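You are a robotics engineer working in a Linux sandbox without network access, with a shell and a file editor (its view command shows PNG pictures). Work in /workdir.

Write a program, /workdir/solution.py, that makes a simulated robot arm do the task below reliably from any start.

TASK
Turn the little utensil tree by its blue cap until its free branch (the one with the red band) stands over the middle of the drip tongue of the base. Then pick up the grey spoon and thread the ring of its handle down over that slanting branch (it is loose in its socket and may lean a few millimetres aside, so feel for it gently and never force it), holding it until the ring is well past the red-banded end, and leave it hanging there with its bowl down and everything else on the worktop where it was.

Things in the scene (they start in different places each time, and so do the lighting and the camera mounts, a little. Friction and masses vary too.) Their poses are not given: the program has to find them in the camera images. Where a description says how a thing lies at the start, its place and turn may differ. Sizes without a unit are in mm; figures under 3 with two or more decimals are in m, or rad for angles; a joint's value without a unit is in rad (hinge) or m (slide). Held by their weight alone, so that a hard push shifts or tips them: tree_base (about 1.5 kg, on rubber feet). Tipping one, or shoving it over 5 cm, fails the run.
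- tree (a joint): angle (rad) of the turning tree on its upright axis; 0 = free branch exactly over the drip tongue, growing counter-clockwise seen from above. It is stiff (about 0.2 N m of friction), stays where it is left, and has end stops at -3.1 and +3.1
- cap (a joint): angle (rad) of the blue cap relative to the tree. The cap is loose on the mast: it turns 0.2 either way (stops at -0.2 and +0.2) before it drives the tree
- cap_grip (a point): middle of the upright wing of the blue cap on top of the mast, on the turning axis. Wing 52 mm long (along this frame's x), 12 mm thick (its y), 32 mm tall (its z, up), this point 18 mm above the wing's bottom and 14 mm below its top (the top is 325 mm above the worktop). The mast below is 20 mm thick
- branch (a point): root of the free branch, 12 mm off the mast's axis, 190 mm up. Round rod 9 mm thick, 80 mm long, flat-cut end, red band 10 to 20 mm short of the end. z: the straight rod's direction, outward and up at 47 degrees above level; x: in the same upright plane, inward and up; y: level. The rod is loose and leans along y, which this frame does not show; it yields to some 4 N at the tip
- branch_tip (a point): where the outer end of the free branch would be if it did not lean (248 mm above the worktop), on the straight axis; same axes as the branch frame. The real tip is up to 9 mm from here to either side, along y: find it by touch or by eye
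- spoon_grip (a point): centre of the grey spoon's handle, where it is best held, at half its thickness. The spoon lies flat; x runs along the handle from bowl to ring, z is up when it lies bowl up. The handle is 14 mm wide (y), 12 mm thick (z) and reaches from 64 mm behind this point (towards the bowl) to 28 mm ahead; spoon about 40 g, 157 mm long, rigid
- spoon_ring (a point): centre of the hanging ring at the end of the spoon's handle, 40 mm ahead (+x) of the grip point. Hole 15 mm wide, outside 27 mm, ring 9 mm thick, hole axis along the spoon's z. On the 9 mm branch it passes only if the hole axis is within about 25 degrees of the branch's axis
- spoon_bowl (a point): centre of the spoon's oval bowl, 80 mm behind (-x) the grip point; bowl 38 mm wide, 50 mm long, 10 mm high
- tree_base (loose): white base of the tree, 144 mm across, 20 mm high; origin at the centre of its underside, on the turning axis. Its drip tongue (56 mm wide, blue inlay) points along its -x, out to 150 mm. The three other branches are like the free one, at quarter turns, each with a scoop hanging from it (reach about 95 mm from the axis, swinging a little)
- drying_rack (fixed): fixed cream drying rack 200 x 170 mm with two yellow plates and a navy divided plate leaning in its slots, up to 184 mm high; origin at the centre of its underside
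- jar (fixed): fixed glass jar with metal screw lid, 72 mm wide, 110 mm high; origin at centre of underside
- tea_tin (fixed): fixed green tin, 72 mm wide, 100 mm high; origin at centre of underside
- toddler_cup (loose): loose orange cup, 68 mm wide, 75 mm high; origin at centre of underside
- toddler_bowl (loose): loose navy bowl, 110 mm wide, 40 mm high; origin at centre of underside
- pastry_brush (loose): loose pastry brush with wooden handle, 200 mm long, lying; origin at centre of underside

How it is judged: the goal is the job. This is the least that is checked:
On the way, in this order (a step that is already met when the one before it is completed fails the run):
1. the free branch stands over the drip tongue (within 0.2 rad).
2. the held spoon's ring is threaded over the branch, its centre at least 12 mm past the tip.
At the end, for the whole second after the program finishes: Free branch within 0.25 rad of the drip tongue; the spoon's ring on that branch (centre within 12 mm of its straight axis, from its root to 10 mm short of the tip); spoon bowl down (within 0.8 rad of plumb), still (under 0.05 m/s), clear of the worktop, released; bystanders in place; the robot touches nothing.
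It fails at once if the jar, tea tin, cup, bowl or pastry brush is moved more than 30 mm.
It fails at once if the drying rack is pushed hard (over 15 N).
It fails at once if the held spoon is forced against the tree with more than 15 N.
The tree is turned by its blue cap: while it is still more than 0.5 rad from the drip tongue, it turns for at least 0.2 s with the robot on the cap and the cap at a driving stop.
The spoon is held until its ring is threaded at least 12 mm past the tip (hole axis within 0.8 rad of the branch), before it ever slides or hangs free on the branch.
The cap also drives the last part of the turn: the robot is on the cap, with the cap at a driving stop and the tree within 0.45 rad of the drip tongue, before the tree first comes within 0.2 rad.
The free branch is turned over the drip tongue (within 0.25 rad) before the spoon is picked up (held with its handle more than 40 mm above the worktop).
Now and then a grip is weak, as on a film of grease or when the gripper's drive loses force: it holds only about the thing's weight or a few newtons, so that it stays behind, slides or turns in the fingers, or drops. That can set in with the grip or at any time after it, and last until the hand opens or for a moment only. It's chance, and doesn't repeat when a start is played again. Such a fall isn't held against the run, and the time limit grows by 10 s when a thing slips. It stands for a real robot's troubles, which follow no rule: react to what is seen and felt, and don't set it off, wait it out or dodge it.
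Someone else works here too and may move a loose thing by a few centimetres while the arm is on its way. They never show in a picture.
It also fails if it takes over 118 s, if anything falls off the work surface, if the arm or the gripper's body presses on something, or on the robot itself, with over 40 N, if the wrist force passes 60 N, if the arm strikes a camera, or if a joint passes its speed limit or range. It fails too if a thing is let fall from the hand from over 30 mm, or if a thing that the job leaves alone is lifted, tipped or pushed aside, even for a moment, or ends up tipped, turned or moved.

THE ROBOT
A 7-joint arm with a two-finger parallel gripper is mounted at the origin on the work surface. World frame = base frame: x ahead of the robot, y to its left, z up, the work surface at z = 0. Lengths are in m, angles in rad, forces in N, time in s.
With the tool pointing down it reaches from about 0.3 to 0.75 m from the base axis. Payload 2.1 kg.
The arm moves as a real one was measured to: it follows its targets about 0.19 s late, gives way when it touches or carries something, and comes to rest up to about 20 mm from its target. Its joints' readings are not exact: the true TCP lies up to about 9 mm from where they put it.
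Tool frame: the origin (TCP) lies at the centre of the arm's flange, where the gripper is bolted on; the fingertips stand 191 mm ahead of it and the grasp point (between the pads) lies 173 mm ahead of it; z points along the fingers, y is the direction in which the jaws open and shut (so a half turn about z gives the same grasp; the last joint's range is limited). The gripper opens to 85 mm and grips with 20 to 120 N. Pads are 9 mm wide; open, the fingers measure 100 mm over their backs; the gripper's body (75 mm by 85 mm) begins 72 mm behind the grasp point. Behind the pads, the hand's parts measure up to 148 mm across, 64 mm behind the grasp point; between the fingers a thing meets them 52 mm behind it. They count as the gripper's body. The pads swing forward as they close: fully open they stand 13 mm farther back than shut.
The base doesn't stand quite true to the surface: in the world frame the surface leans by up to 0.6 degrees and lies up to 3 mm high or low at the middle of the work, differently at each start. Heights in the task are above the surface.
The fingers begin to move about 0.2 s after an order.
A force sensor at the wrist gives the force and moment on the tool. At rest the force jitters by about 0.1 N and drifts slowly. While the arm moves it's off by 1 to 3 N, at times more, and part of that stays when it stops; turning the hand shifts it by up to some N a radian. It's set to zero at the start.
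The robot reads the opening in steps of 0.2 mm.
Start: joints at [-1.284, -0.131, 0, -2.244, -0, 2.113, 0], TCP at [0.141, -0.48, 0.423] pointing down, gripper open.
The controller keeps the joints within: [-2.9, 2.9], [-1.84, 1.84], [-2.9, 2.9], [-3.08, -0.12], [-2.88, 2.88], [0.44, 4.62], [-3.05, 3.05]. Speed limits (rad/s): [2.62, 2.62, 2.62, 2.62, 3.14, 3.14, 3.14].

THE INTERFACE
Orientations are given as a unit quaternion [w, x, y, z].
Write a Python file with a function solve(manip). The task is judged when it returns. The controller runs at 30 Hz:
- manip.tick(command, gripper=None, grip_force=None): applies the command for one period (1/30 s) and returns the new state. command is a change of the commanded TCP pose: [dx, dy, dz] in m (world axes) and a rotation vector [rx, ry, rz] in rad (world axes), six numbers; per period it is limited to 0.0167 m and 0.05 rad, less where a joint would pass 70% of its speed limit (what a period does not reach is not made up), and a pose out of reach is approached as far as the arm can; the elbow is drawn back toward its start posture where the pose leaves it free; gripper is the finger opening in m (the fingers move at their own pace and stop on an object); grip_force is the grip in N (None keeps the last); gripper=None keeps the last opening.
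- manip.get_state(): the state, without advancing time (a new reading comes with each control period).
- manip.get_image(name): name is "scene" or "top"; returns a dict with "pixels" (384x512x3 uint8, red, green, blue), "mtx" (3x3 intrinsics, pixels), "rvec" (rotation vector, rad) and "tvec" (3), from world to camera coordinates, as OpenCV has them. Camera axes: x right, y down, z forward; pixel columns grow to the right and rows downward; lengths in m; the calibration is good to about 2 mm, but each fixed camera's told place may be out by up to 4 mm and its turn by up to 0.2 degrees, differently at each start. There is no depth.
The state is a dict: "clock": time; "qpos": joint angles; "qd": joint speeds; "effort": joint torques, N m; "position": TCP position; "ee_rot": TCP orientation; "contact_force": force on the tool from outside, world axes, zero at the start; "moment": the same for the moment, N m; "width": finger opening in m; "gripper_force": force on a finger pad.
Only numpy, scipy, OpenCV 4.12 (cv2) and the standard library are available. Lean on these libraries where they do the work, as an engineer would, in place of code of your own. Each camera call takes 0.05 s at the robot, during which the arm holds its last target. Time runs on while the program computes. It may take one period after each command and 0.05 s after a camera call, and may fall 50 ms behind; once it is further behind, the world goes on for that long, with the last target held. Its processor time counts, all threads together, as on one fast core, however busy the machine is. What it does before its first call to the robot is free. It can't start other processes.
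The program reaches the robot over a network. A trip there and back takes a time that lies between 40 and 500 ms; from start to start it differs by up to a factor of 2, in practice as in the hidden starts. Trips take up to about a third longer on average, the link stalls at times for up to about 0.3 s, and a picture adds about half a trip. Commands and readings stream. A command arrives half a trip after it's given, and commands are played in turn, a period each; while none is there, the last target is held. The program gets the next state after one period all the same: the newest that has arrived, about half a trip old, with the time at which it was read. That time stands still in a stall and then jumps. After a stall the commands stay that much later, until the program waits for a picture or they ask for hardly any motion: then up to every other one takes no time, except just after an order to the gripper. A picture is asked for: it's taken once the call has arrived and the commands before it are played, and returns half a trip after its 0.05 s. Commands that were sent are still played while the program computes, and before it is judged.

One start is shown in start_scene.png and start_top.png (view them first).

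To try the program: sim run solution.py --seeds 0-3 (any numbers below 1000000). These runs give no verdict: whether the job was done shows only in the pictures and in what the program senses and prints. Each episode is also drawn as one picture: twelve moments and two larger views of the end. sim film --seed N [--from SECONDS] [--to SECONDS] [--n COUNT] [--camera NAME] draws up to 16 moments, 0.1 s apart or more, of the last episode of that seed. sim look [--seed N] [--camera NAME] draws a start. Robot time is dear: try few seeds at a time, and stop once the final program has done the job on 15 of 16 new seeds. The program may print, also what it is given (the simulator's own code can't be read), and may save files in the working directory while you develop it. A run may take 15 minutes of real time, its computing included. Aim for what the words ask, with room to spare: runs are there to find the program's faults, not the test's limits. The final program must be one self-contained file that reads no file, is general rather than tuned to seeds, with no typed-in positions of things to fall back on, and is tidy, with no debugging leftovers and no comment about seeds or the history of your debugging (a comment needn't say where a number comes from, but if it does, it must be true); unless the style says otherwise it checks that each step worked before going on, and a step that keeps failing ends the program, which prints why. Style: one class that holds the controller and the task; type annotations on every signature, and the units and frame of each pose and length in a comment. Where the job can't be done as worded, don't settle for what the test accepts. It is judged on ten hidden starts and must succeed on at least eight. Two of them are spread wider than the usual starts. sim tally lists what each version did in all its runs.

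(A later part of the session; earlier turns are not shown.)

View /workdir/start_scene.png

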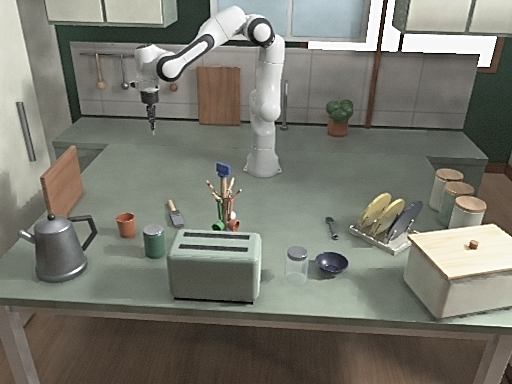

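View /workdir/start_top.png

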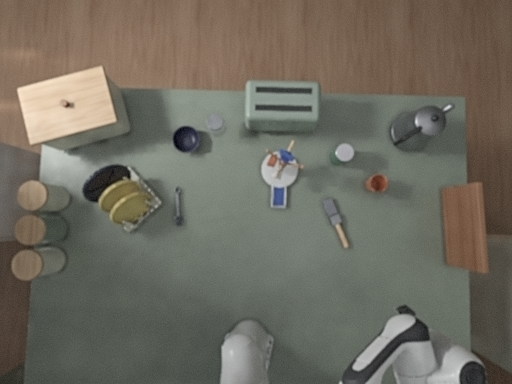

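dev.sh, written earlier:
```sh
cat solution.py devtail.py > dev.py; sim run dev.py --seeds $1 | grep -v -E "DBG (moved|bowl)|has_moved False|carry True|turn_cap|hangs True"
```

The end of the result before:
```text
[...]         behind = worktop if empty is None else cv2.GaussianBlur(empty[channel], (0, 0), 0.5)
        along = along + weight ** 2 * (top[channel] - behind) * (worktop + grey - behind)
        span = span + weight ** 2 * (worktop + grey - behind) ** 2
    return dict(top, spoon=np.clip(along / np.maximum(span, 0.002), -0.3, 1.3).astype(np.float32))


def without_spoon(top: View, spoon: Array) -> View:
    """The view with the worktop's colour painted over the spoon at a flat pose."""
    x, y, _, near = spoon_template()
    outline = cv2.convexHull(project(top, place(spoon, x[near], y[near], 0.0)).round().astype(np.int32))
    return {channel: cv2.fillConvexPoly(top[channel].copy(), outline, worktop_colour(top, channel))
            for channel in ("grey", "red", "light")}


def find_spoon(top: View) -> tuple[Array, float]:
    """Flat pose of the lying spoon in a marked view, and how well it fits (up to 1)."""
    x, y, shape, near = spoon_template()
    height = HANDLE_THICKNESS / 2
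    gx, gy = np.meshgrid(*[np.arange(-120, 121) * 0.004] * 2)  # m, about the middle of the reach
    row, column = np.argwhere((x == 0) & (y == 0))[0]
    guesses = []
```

```bash
cd /workdir && cat -n solution.py | sed -n 1,520p
```

```bash
cd /workdir && cat -n solution.py | sed -n 520,800p
```

```bash
cd /workdir && cat -n solution.py | sed -n '800,$p'; cat dev.sh; cat devtail.py; cat ed1.py
```

```text
     1	"""Turn the utensil tree by its cap, then hang the grey spoon on the free branch.
     2	
     3	The cameras find things to within about a centimetre; touch does the rest.
     4	Units are m, rad, N and s throughout. Frames:
     5	  world  the robot's base frame, z up
     6	  tool   origin at the flange, z along the fingers, y across the jaws
     7	  spoon  origin at its grip point, x from bowl to ring, z up when it lies flat
     8	A flat pose is (x, y, yaw) in the world frame. The hand's attitude is (yaw, tilt): yaw is the
     9	world heading of the tool's x, and tilt swings the fingers from straight down towards it.
    10	"""
    11	from __future__ import annotations
    12	
    13	from collections import deque
    14	from typing import Any, Callable, Sequence
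    15	
    16	import cv2
    17	import numpy as np
    18	from scipy import ndimage, optimize
    19	from scipy.interpolate import BPoly
    20	from scipy.spatial import cKDTree
    21	from scipy.spatial.transform import Rotation
    22	
    23	Array = np.ndarray
    24	View = dict[str, Array]  # "camera": 3x4 world-to-pixel matrix; the rest: colour channels
    25	
    26	UP = np.array([0.0, 0.0, 1.0])  # world
    27	PERIOD, TIME_LIMIT = 1 / 30, 118.0  # s
    28	REGRIP_TIME = 40.0  # s to lay the spoon down, grip it afresh and thread it
    29	
    30	# Arm: modified Denavit-Hartenberg rows (a in m, d in m, alpha in rad) and an impedance model.
    31	LINKS = ((0, 0.333, 0), (0, 0, -np.pi / 2), (0, 0.316, np.pi / 2), (0.0825, 0, np.pi / 2),
    32	         (-0.0825, 0.384, -np.pi / 2), (0, 0, np.pi / 2), (0.088, 0.107, np.pi / 2))
    33	JOINT_STIFFNESS = np.diag([40.0, 30, 50, 25, 35, 25, 10])  # N m / rad
    34	TOOL_STIFFNESS = np.diag([400.0, 400, 400, 15, 15, 15])  # N / m, N m / rad
    35	JOINT_FRICTION = np.array([0.92, 0.98, 0.76, 0.95, 0.78, 0.67, 0.5])  # N m
    36	ELBOW_PULL = 0.5 * np.array([0, 1, 1, 1, 1, 1, 0])  # 1 / s, towards the start posture
    37	HAND_MOMENT = 1.38  # N m, of the hand's weight about the flange when it is held level
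    38	WRIST_TURN = 2.85  # rad, usable range of the last joint to either side
    39	ELBOW_LIMIT, ELBOW_MARGIN = -3.08, 0.03  # rad
    40	TRIM_LIMIT = np.repeat([0.04, 0.2], 3)  # m, rad
    41	FINGERTIPS = np.array([0.0, 0.0, 0.191])  # m, tool frame
    42	# The hand (tool frame) and the wrist (sixth link's frame) as balls: x, y, z and radius, m.
    43	HAND_BALLS = np.array(
    44	    [[0, side * y, z, radius] for side in (-1, 1) for y, z, radius in
    45	     ((0.024, 0.18, 0.008), (0.026, 0.15, 0.014), (0.045, 0.11, 0.022), (0.04, 0.08, 0.025))]
    46	    + [[0, 0, z, 0.046] for z in (0.06, 0.02, -0.02, -0.06, -0.1, -0.14)]
    47	    + [[0.055, 0.03, -0.03, 0.024], [0.03, 0.055, -0.03, 0.024]])
    48	WRIST_BALLS = np.array([[0.045, 0, 0, 0.055]] + [[0, 0, z, 0.06] for z in (0.01, -0.03, -0.08)])
    49	
    50	# Tree, in m: heights above the worktop, radii from the turning axis.
    51	WING_LENGTH, WING_THICKNESS, CAP_TOP = 0.052, 0.012, 0.325
    52	CAP_PLAY = 0.2  # rad
    53	CAP_JAWS = 0.044  # m, opening with which the fingers go over the wing
    54	ROOT_RADIUS, ROOT_HEIGHT, ROD_LENGTH, ROD_RADIUS = 0.012, 0.190, 0.080, 0.0045
    55	ROD_SLOPE = np.radians(47)  # rad above level
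    56	
    57	# Spoon, in m, spoon frame.
    58	RING_X, RING_OUTER, RING_HOLE = 0.040, 0.0135, 0.0075
    59	HANDLE_WIDTH, HANDLE_THICKNESS = 0.014, 0.012
    60	MOST_ASKEW = 0.11  # rad between the ring's axis and the branch that threading may start with
    61	SPOON_JAWS = 0.044  # m, opening with which the fingers go over the handle and let go of it
    62	
    63	
    64	# ---------------------------------------------------------------- geometry
    65	
    66	def wrap(angle: float) -> float:
    67	    """The same angle in [-pi, pi), rad."""
    68	    return (angle + np.pi) % (2 * np.pi) - np.pi
    69	
    70	
    71	def heading(angle: float) -> Array:
    72	    """Level unit vector, world frame."""
    73	    return np.array([np.cos(angle), np.sin(angle), 0.0])
    74	
    75	
    76	def attitude(yaw: float, tilt: float) -> Rotation:
    77	    """Tool-to-world rotation."""
    78	    return Rotation.from_euler("ZYX", [yaw, -tilt, np.pi])
    79	
    80	
    81	def place(pose: Sequence[float], x: Array, y: Array, z: Array | float) -> Array:
    82	    """World points (m) from points (m) in the frame of a flat pose."""
    83	    c, s = np.cos(pose[2]), np.sin(pose[2])
    84	    return np.stack(np.broadcast_arrays(pose[0] + c * x - s * y, pose[1] + s * x + c * y, z), -1)
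    85	
    86	
    87	def rod_points(pose: Sequence[float], along: Array | float, aside: Array | float = 0.0) -> Array:
    88	    """World points (m) `along` (m) a branch from its root and `aside` (m) of it, counter-clockwise.
    89	
    90	    The flat pose holds the tree's axis and the heading of the branch.
    91	    """
    92	    return place(pose, ROOT_RADIUS + along * np.cos(ROD_SLOPE), aside,
    93	                 ROOT_HEIGHT + along * np.sin(ROD_SLOPE))
    94	
    95	
    96	def link_frames(joints: Array) -> Array:
    97	    """The seven links' 4x4 poses (m, world); the last is the tool frame."""
    98	    frames = [np.eye(4)]
    99	    for (a, d, alpha), q in zip(LINKS, joints):
   100	        c, s, ca, sa = np.cos(q), np.sin(q), np.cos(alpha), np.sin(alpha)
   101	        frames.append(frames[-1] @ [[c, -s, 0, a], [s * ca, c * ca, -sa, -d * sa],
   102	                                    [s * sa, c * sa, ca, d * ca], [0, 0, 0, 1]])
   103	    return np.array(frames[1:])
   104	
   105	
   106	def jacobian(frames: Array) -> Array:
   107	    """Flange twist (m and rad, world) per rad of each joint, from the links' poses."""
   108	    axes, origins = frames[:, :3, 2], frames[:, :3, 3]
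   109	    return np.vstack([np.cross(axes, origins[-1] - origins).T, axes.T])
   110	
   111	
   112	def posture_for(fingertips: Array, yaw: float, tilt: float, home: Array) -> Array:
   113	    """Joint angles (rad) that put the fingertips at a place (m, world) in an attitude (rad), with
   114	    the elbow drawn towards the `home` posture. Joint limits are ignored."""
   115	    turn = attitude(yaw, tilt)
   116	    flange = fingertips - turn.apply(FINGERTIPS)
   117	    ahead = np.arctan2(flange[1], flange[0])
   118	    joints = np.r_[ahead, home[1:6], wrap(ahead - yaw)]
   119	    for _ in range(10):
   120	        frames = link_frames(joints)
   121	        jac, pull = jacobian(frames), ELBOW_PULL * (home - joints)
   122	        error = np.r_[flange - frames[-1, :3, 3],
   123	                      cv2.Rodrigues(turn.as_matrix() @ frames[-1, :3, :3].T)[0].ravel()]
   124	        joints = joints + pull + np.linalg.pinv(jac, 1e-2) @ (0.8 * error - jac @ pull)
   125	    return joints
   126	
   127	
   128	# ---------------------------------------------------------------- vision
   129	
   130	def make_view(image: dict[str, Any]) -> View:
   131	    """Log colour ratios, which shadows hardly change, and the camera matrix."""
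   132	    r, g, b = np.moveaxis(np.log(image["pixels"].astype(np.float32) + 5), 2, 0)
   133	    turn = cv2.Rodrigues(np.asarray(image["rvec"], float))[0]
   134	    return {"camera": image["mtx"] @ np.c_[turn, np.ravel(image["tvec"])],
   135	            "light": (r + g + b) / 3, "red": r - g, "blue": b - np.maximum(r, g),
   136	            "green": g - np.maximum(r, b), "yellow": np.minimum(r, g) - b,
   137	            "grey": 0.4 * r + 0.6 * b - g}
   138	
   139	
   140	def project(view: View, points: Array) -> Array:
   141	    """Pixels (column, row) of world points (m)."""
   142	    rays = points @ view["camera"][:, :3].T + view["camera"][:, 3]
   143	    return rays[..., :2] / rays[..., 2:]
   144	
   145	
   146	def sample(view: View, channel: str, points: Array) -> Array:
   147	    """A channel's values where world points (m) appear."""
   148	    return ndimage.map_coordinates(view[channel], np.moveaxis(project(view, points), -1, 0)[::-1],
   149	                                   order=1, mode="nearest")
   150	
   151	
   152	def lift(view: View, pixels: Array, height: float) -> Array:
   153	    """World x, y (m) of pixels (column, row) that show something at a height (m)."""
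   154	    camera = view["camera"]
   155	    plane = np.c_[camera[:, :2], camera[:, 2] * height + camera[:, 3]]
   156	    return cv2.perspectiveTransform(pixels[None].astype(float), np.linalg.inv(plane))[0]
   157	
   158	
   159	def likeness(a: Array, b: Array) -> float:
   160	    """Normalised correlation."""
   161	    a, b = a - a.mean(), b - b.mean()
   162	    return float(np.sum(a * b) / np.sqrt(np.sum(a * a) * np.sum(b * b) + 1e-12))
   163	
   164	
   165	def maximise(score: Callable[[Array], float], start: Sequence[float],
   166	             steps: Sequence[float]) -> tuple[Array, float]:
   167	    """The local maximum of a score near a start, and its value."""
   168	    n = len(start)
   169	    best = optimize.minimize(
   170	        lambda u: -score(start + u * steps), np.zeros(n), method="Nelder-Mead",
   171	        options={"initial_simplex": np.eye(n + 1, n, -1), "xatol": 0.03, "fatol": 1e-3})
   172	    return start + best.x * steps, -best.fun
   173	
   174	
   175	def find_base(top: View) -> Array | None:
   176	    """Flat pose of the tree's base, with the tongue's heading as its yaw."""
   177	    x, y = np.meshgrid(np.arange(-0.087, 0.165, 0.003), np.arange(-0.087, 0.088, 0.003))
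   178	    radius = np.hypot(x, y)
   179	    inlay = (radius > 0.072) & (abs(x - 0.072) < 0.072) & (abs(y) < 0.021)
   180	    white = ((radius < 0.072) | ((abs(x - 0.075) < 0.075) & (abs(y) < 0.028))) & ~inlay
   181	    inlay, white = (ndimage.gaussian_filter(1.0 * part, 1.2) for part in (inlay, white))
   182	    tongue = (x > 0.06) & (abs(y) < 0.04)
   183	    rim = (abs(radius - 0.072) < 0.012) & ~tongue
   184	
   185	    def score(pose: Array) -> float:
   186	        """The blue inlay, its white border and the round rim must all fit."""
   187	        flat, raised = place(pose, x[tongue], y[tongue], 0.008), place(pose, x[rim], y[rim], 0.02)
   188	        return (likeness(sample(top, "blue", flat), inlay[tongue])
   189	                + likeness(sample(top, "light", flat), white[tongue])
   190	                + likeness(sample(top, "light", raised), white[rim])) / 3
   191	
   192	    fits = []
   193	    labels, _ = ndimage.label((top["blue"] > 0.17) & (top["light"] > 3.9))
   194	    for label in np.flatnonzero(np.bincount(labels.ravel()) > 60)[1:]:
   195	        spot = lift(top, np.argwhere(labels == label)[:, ::-1], 0.008).mean(0)
   196	        for half_turn in np.arange(0, 2 * np.pi, 0.05).reshape(2, -1):
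   197	            poses = [np.r_[spot - 0.108 * heading(yaw)[:2], yaw] for yaw in half_turn]
   198	            fits.append(maximise(score, max(poses, key=score), [0.004, 0.004, 0.05]))
   199	    pose, quality = max(fits, key=lambda fit: fit[1], default=(None, 0.0))
   200	    return pose if quality > 0.55 else None
   201	
   202	
   203	def find_cap(top: View, base: Array) -> Array:
   204	    """World x, y (m) of the cap's middle; the worktop's lean puts it a little off the base's."""
   205	    x, y = np.meshgrid(*[np.arange(-0.04, 0.041, 0.002)] * 2)
   206	    points = place(base, x, y, CAP_TOP - 0.017)
   207	    blue = sample(top, "blue", points)
   208	    weight = np.clip(blue / blue.max(), 0.15, 0.6) - 0.15
   209	    return np.tensordot(weight, points[..., :2]) / weight.sum()
   210	
   211	
   212	def find_branch(top: View, cap: Array) -> tuple[float, float]:
   213	    """World heading (rad) of the free branch's socket, and its tip's lean (m, counter-clockwise).
   214	
   215	    `cap` is the world x, y (m) of the tree's axis.
   216	    """
   217	    along = np.linspace(0.04, 0.078, 10)  # m from the root
   218	    out, height = np.meshgrid([0.035, 0.045, 0.055], [0.07, 0.08, 0.09])  # m, the scoops' bowls
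   219	
   220	    def ridge(pose: Array, lean: float = 0.0) -> float:
   221	        """How much redder than its surroundings a branch at this flat pose is."""
   222	        aside = lean * along / ROD_LENGTH + np.array([[0.0], [-0.009], [0.009]])
   223	        rod, left, right = sample(top, "red", rod_points(pose, along, aside))
   224	        return float(np.clip(rod - (left + right) / 2, -0.1, 0.08).mean())
   225	
   226	    def crown(fit: Array) -> float:
   227	        """All four branches, for the axis' x and y, the free one's heading and its lean."""
   228	        fixed = sum(ridge(fit[:3] + [0, 0, quarter * np.pi / 2]) for quarter in (1, 2, 3))
   229	        stray = np.sum((fit[:2] - cap) ** 2) / 0.003 ** 2
   230	        return fixed + ridge(fit[:3], fit[3]) - 0.006 * stray - 0.002 * (fit[3] / 0.009) ** 2
   231	
   232	    def marks(free: float) -> float:
   233	        """The free branch has the red band, the orange scoop opposite and the green one beside it.
   234	        The cap may hide any one of them."""
   235	        band = sample(top, "red", rod_points([*cap, free], 0.065, np.linspace(-0.008, 0.008, 7)))
   236	        green = sample(top, "green", place([*cap, free + np.pi / 2], out, 0, height))
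   237	        orange = sample(top, "red", place([*cap, free + np.pi], out, 0, height))
   238	        return (0.5 * max(band.max(), 0.0) + np.clip(orange - 0.05, 0, 0.2).mean()
   239	                + 2 * np.clip(green - 0.03, 0, 0.1).mean())
   240	
   241	    free = max(np.arange(0, 2 * np.pi, 0.05), key=lambda a: crown(np.r_[cap, a, 0]) + marks(a))
   242	    fit, _ = maximise(crown, np.r_[cap, free, 0.0], [0.002, 0.002, 0.05, 0.004])
   243	    return float(fit[2]), float(np.clip(fit[3], -0.009, 0.009))
   244	
   245	
   246	def spoon_template() -> tuple[Array, Array, Array, Array]:
   247	    """x and y (m, spoon frame, every 4 mm), the spoon's blurred outline and a mask around it."""
   248	    x, y = np.meshgrid(np.arange(-120, 69) * 0.001, np.arange(-32, 33) * 0.001)
   249	    ring = np.hypot(x - RING_X, y)
   250	    shape = (((abs(y) <= HANDLE_WIDTH / 2) & (x > -0.064) & (x < 0.03))
   251	             | ((ring < RING_OUTER) & (ring > RING_HOLE))
   252	             | (np.hypot((x + 0.08) / 0.025, y / 0.019) < 1))
   253	    blurred = ndimage.gaussian_filter(shape.astype(np.float32), 5)
   254	    near = ndimage.distance_transform_edt(~shape) < 14
   255	    return x[::4, ::4], y[::4, ::4], blurred[::4, ::4].copy(), near[::4, ::4]
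   256	
   257	
   258	def worktop_colour(top: View, channel: str) -> float:
   259	    """A channel's usual value on the worktop within the arm's reach."""
   260	    x, y = np.meshgrid(np.linspace(0.3, 0.7, 30), np.linspace(-0.35, 0.35, 30))
   261	    return float(np.median(sample(top, channel, place([0, 0, 0], x, y, 0.0))))
   262	
   263	
   264	def mark_spoon(top: View, empty: View | None) -> View:
   265	    """Add the channel "spoon": how far (0 to 1) each pixel has gone to the spoon's grey from its
< truncated lines 266-280 >
...top[channel].copy(), outline, worktop_colour(top, channel))
   281	            for channel in ("grey", "red", "light")}
   282	
   283	
   284	def find_spoon(top: View) -> tuple[Array, float]:
   285	    """Flat pose of the lying spoon in a marked view, and how well it fits (up to 1)."""
   286	    x, y, shape, near = spoon_template()
   287	    height = HANDLE_THICKNESS / 2
   288	    gx, gy = np.meshgrid(*[np.arange(-120, 121) * 0.004] * 2)  # m, about the middle of the reach
   289	    row, column = np.argwhere((x == 0) & (y == 0))[0]
   290	    guesses = []
   291	    for yaw in np.arange(0, 2 * np.pi, np.pi / 24):
   292	        points = place([0.45, 0.0, yaw], gx, gy, height)
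   293	        misfit = cv2.matchTemplate(sample(top, "spoon", points), shape, cv2.TM_SQDIFF,
   294	                                   mask=near.astype(np.float32))
   295	        origins = points[row:row + misfit.shape[0], column:column + misfit.shape[1], :2]
   296	        misfit[abs(np.linalg.norm(origins, axis=-1) - 0.52) > 0.28] = np.inf
   297	        best = np.unravel_index(misfit.argmin(), misfit.shape)
   298	        guesses.append((misfit[best], np.r_[origins[best], yaw]))
   299	
   300	    def score(pose: Array) -> float:
   301	        """The outline must match, and must not be faint."""
   302	        seen = sample(top, "spoon", place(pose, x[near], y[near], height))
   303	        strength = seen @ shape[near] / (shape[near] @ shape[near])
   304	        return likeness(seen, shape[near]) * float(np.clip(strength / 0.6, 0, 1))
   305	
   306	    guesses.sort(key=lambda guess: guess[0])
   307	    return max((maximise(score, pose, [0.003, 0.003, 0.05]) for _, pose in guesses[:5]),
   308	               key=lambda fit: fit[1])
   309	
   310	
   311	def find_hanging_bowl(top: View, branch: Sequence[float]) -> Array | None:
   312	    """Where (m, world) a marked view shows the spoon's bowl below a branch (flat pose)."""
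   313	    out, aside = np.meshgrid(np.arange(0.02, 0.12, 0.002), np.arange(-0.05, 0.051, 0.002))
   314	    points = place(branch, out, aside, 0.09)
   315	    bowl = ndimage.gaussian_filter(sample(top, "spoon", points), (3.0, 1.5))
   316	    weight = np.clip(bowl - 0.7 * bowl.max(), 0, None)
   317	    return np.tensordot(weight, points) / weight.sum() if bowl.max() > 0.45 else None
   318	
   319	
   320	def find_free_spot(top: View, near: Array) -> Array:
   321	    """A roomy spot of bare worktop (m, world) within easy reach, close to a point (m, world)."""
   322	    x, y = np.meshgrid(np.arange(0.2, 0.75, 0.005), np.arange(-0.5, 0.5, 0.005))
   323	    points = place([0, 0, 0], x, y, 0.0)
   324	    bare = abs(sample(top, "grey", points) - worktop_colour(top, "grey")) < 0.035
   325	    room = 0.005 * ndimage.distance_transform_edt(bare | (x < 0.32))
   326	    merit = np.minimum(room, 0.16) - 0.1 * np.hypot(x - near[0], y - near[1])
   327	    merit[(abs(np.hypot(x, y) - 0.48) > 0.07) | (x < 0.4)] = -np.inf
   328	    return points[np.unravel_index(merit.argmax(), merit.shape)]
   329	
   330	
   331	def find_plates(top: View, scene: View, near: Array) -> Array:
   332	    """World points (m) around a place (m, world) that look yellow to both cameras."""
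   333	    span = np.arange(-0.24, 0.241, 0.012)
   334	    points = place([*near[:2], 0], *np.meshgrid(span, span, np.arange(0.03, 0.185, 0.012)))
   335	    points = points.reshape(-1, 3)
   336	    yellow = [(sample(view, "yellow", points) > 0.3) & (sample(view, "red", points) < 0.15)
   337	              for view in (top, scene)]
   338	    return points[yellow[0] & yellow[1]]
   339	
   340	
   341	# ---------------------------------------------------------------- robot and task
   342	
   343	class SpoonHanger:
   344	    """Steers one point of the hand (fingertips or spoon ring) and carries out the task with it."""
   345	
   346	    def __init__(self, manip: Any) -> None:
   347	        self.manip = manip
   348	        self.state = manip.get_state()
   349	        self.loads = deque([np.zeros(6)] * 10, 10)  # wrist force (N) and moment (N m), world
   350	        self.jaws, self.grip = 0.085, 20.0  # m, N
   351	        # Reference: the steered point (m, tool frame), its goal (m, world), the hand's attitude.
   352	        self.point = FINGERTIPS
   353	        self.goal = self.position()
   354	        self.yaw, self.tilt = self.hand_yaw(0.0), 0.0
   355	        # Flange poses (m, rotation; world): last sent, last wanted, and the recent references.
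   356	        self.sent = self.wanted = (np.array(self.state["position"]), self.turn())
   357	        self.recent = deque([self.sent] * 15, 15)
   358	        self.press = 0.0  # N, with which the hand bears down
   359	        self.trim = np.zeros(6)  # integral correction, m and rad, world
   360	        self.home = self.posture = np.array(self.state["qpos"])  # rad; the joint targets, modelled
   361	        self.sliding = np.zeros(7)  # each joint's direction of travel, -1 to 1
   362	        self.elbow_lag = np.zeros(7)  # rad, by which friction holds the elbow's free swing back
   363	        # What is known of the scene. Flat poses are as the top camera sees them.
   364	        self.top: View = {}
   365	        self.scene: View = {}
   366	        self.base = np.zeros(3)  # flat pose; yaw is the tongue's heading
   367	        self.cap = np.zeros(2)  # m, world x and y
   368	        self.branch, self.lean = 0.0, 0.0  # rad, world heading; m
   369	        self.offset = np.zeros(3)  # m, world: where the arm feels things minus where they are seen
   370	        self.cap_felt = False
   371	        self.spoon = np.zeros(3)  # flat pose at which the spoon last lay
   372	        self.empty: View | None = None  # the top view without the spoon
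   373	        self.hanging_tilt = 0.0  # rad, the hand's tilt that lines the ring up with the branch
   374	        self.fit_to_hang = False  # whether the arm can reach the branch with the present grasp
   375	        self.slant = 0.0  # rad, lean of the hand towards the ring, relative to the spoon's z
   376	
   377	    # ------------------------------------------------------------ control
   378	
   379	    def turn(self) -> Rotation:
   380	        """Measured tool-to-world rotation."""
   381	        return Rotation.from_quat(self.state["ee_rot"], scalar_first=True)
   382	
   383	    def position(self) -> Array:
   384	        """Measured place of the steered point (m, world)."""
   385	        return self.state["position"] + self.turn().apply(self.point)
   386	
   387	    def hand_yaw(self, near: float) -> float:
   388	        """Measured yaw (rad), in the turn closest to `near`."""
   389	        x, y, _ = self.turn().apply([1, 0, 0])
   390	        return near + wrap(np.arctan2(y, x) - near)
   391	
   392	    def joint_speed(self) -> float:
   393	        """Speed (rad/s) of the fastest joint."""
   394	        return float(np.max(np.abs(self.state["qd"])))
   395	
   396	    def load(self, readings: int) -> Array:
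   397	        """Mean of the latest wrist forces (N) and moments (N m), world."""
   398	        return np.mean(list(self.loads)[-readings:], axis=0)
   399	
   400	    def push(self, resting: Array) -> Array:
   401	        """Force on the steered point (N, world) since a resting load.
   402	
   403	        Across the hand it is taken from the moment, which is far steadier than the force.
   404	        """
   405	        change = self.load(2) - resting
   406	        lever = self.turn().apply(self.point)
   407	        return (lever * (change[:3] @ lever) + np.cross(change[3:], lever)) / (lever @ lever)
   408	
   409	    def steer(self, point: Array) -> None:
   410	        """Steer another point (m, tool frame) from now on, without moving."""
   411	        self.goal = self.goal + attitude(self.yaw, self.tilt).apply(point - self.point)
   412	        self.point = point
   413	
   414	    def lead(self, twist: Array) -> Array:
   415	        """How far (m and rad, world) the command must lead to overcome the joints' friction and
   416	        to bear down, when the wanted flange pose changes by a twist (m and rad, world)."""
   417	        reversal = 0.0005  # rad of travel in which a joint's friction builds up
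   418	        jac = jacobian(link_frames(self.posture))
   419	        inverse, free = np.linalg.pinv(jac, 1e-2), np.linalg.svd(jac)[2][-1]
   420	        travel = inverse @ twist + PERIOD * free * (free @ (ELBOW_PULL * (self.home - self.posture)))
   421	        self.posture = self.posture + travel
   422	        if np.linalg.norm(twist) < 1e-3:
   423	            self.posture += 0.01 * (self.state["qpos"] - self.posture)
   424	        compliance = np.linalg.inv(JOINT_STIFFNESS + jac.T @ TOOL_STIFFNESS @ jac)
   425	
   426	        # The elbow's free swing cannot be led: it lags until its stiffness balances the friction.
   427	        def sliding(slip: float) -> Array:
   428	            return np.clip(self.sliding + (travel - slip * free) / reversal, -1, 1)
   429	
   430	        lag = free @ self.elbow_lag
   431	        slip = optimize.brentq(
   432	            lambda slip: lag + slip - free @ compliance @ (JOINT_FRICTION * sliding(slip)), -1, 1,
   433	            xtol=1e-7)
   434	        self.sliding, self.elbow_lag = sliding(slip), (lag + slip) * free
   435	        return jac @ compliance @ (JOINT_FRICTION * self.sliding - self.press * jac[2])
   436	
   437	    def step(self, correct: bool = True) -> None:
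   438	        """One period: command the reference, plus integral correction, plus the friction lead."""
   439	        turn = attitude(self.yaw, self.tilt)
   440	        due_flange, due_turn = self.recent[0]
   441	        self.recent.append((self.goal - turn.apply(self.point), turn))
   442	        if correct:
   443	            due = due_flange + due_turn.apply(self.point)
   444	            askew = (due_turn * self.turn().inv()).as_rotvec()
   445	            error = np.r_[due - self.position(), askew - np.clip(askew, -0.02, 0.02)]
   446	            # Lag is no error: the correction fades out while the reference or the arm is fast.
   447	            travel = (np.linalg.norm(self.goal - due) + 0.2 * (turn * due_turn.inv()).magnitude()
   448	                      + 0.2 * max(self.joint_speed() - 0.05, 0.0))
   449	            self.trim = np.clip(self.trim + 1.1 * PERIOD * error / (1 + (travel / 0.02) ** 2),
   450	                                -TRIM_LIMIT, TRIM_LIMIT)
   451	        turn = Rotation.from_rotvec(self.trim[3:]) * turn
   452	        flange = self.goal + self.trim[:3] - turn.apply(self.point)
   453	        lead = self.lead(
   454	            np.r_[flange - self.wanted[0], (turn * self.wanted[1].inv()).as_rotvec()])
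   455	        self.wanted = (flange, turn)
   456	        command = np.r_[flange + lead[:3] - self.sent[0],
   457	                        (Rotation.from_rotvec(lead[3:]) * turn * self.sent[1].inv()).as_rotvec()]
   458	        command /= max(1.0, np.linalg.norm(command[:3]) / 0.016, np.linalg.norm(command[3:]) / 0.048)
   459	        self.sent = (self.sent[0] + command[:3], Rotation.from_rotvec(command[3:]) * self.sent[1])
   460	        self.state = self.manip.tick(command, self.jaws, self.grip)
   461	        weight = HAND_MOMENT * np.cross(self.turn().apply(UP), -UP)
   462	        self.loads.append(np.r_[self.state["contact_force"], self.state["moment"] - weight])
   463	
   464	    def wait(self, seconds: float, correct: bool = True) -> None:
   465	        """Hold the reference."""
   466	        for _ in range(round(seconds / PERIOD)):
   467	            self.step(correct)
   468	
   469	    def settle(self, tolerance: float, patience: float) -> None:
   470	        """Let the arm stop, then give it some time (s) to come within a tolerance (m) of the goal."""
   471	        self.wait(len(self.recent) * PERIOD)
   472	        for _ in range(20):
   473	            if self.joint_speed() > 0.1:
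   474	                self.step()
   475	        for _ in range(round(patience / PERIOD)):
   476	            if np.linalg.norm(self.goal - self.position()) > tolerance:
   477	                self.step()
   478	
   479	    def move(self, goal: Array, speed: float, yaw: float | None = None, tilt: float | None = None,
   480	             via: Sequence[Array] = (), guard: float = np.inf,
   481	             resting: Array | None = None) -> bool:
   482	        """Go to a goal (m, world) at a mean speed (m/s) on a Bezier curve drawn towards `via`.
   483	
   484	        Stops and returns False if what it holds is lost, or at a push of more than `guard` (N)
   485	        beyond the `resting` load, which is by default the present one.
   486	        """
   487	        curve = BPoly(np.array([self.goal, *via, goal])[:, None], [0, 1])
   488	        path = curve(np.linspace(0, 1, 60))
   489	        length = np.r_[0, np.cumsum(np.linalg.norm(np.diff(path, axis=0), axis=1) + 1e-9)]
   490	        start = np.array([self.yaw, self.tilt])
   491	        swing = np.array([self.yaw if yaw is None else yaw, self.tilt if tilt is None else tilt]) - start
   492	        seconds = max(length[-1] / speed, np.linalg.norm(swing) / 0.9, 0.2)
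   493	        resting = self.load(10) if resting is None else resting
   494	        for time in np.linspace(0, 1, int(seconds / PERIOD) + 2)[1:]:
   495	            share = time * time * (3 - 2 * time)
   496	            self.goal = curve(np.interp(share * length[-1], length, np.linspace(0, 1, 60)))
   497	            self.yaw, self.tilt = start + share * swing
   498	            self.step()
   499	            if np.linalg.norm(self.push(resting)) > guard:
   500	                self.goal = self.position()
   501	                return False
   502	            if self.emptied():
   503	                return False
   504	        return True
   505	
   506	    def touch(self, goal: Array, speed: float, threshold: float) -> Array | None:
   507	        """Creep towards a goal (m, world); stop at contact and return where it was (m, world)."""
   508	        resting, start = self.load(10), self.goal
   509	        distance = np.linalg.norm(goal - start)
   510	        direction = (goal - start) / distance
   511	        for tick in range(1, int(distance / speed / PERIOD) + len(self.recent) + 4):
   512	            self.goal = start + direction * min(distance, tick * speed * PERIOD)
   513	            self.step()
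   514	            push = self.push(resting)
   515	            if -push @ direction > threshold or np.linalg.norm(push) > threshold + 1.0:
   516	                contact = self.position()
   517	                self.goal = start + direction * ((contact - start) @ direction - 0.002)
   518	                return contact
   519	            behind = (self.goal - self.position()) @ direction - speed * len(self.recent) * PERIOD
   520	            held_up = tick * PERIOD > 1.0 and behind > 0.012  # by something the wrist cannot feel
```

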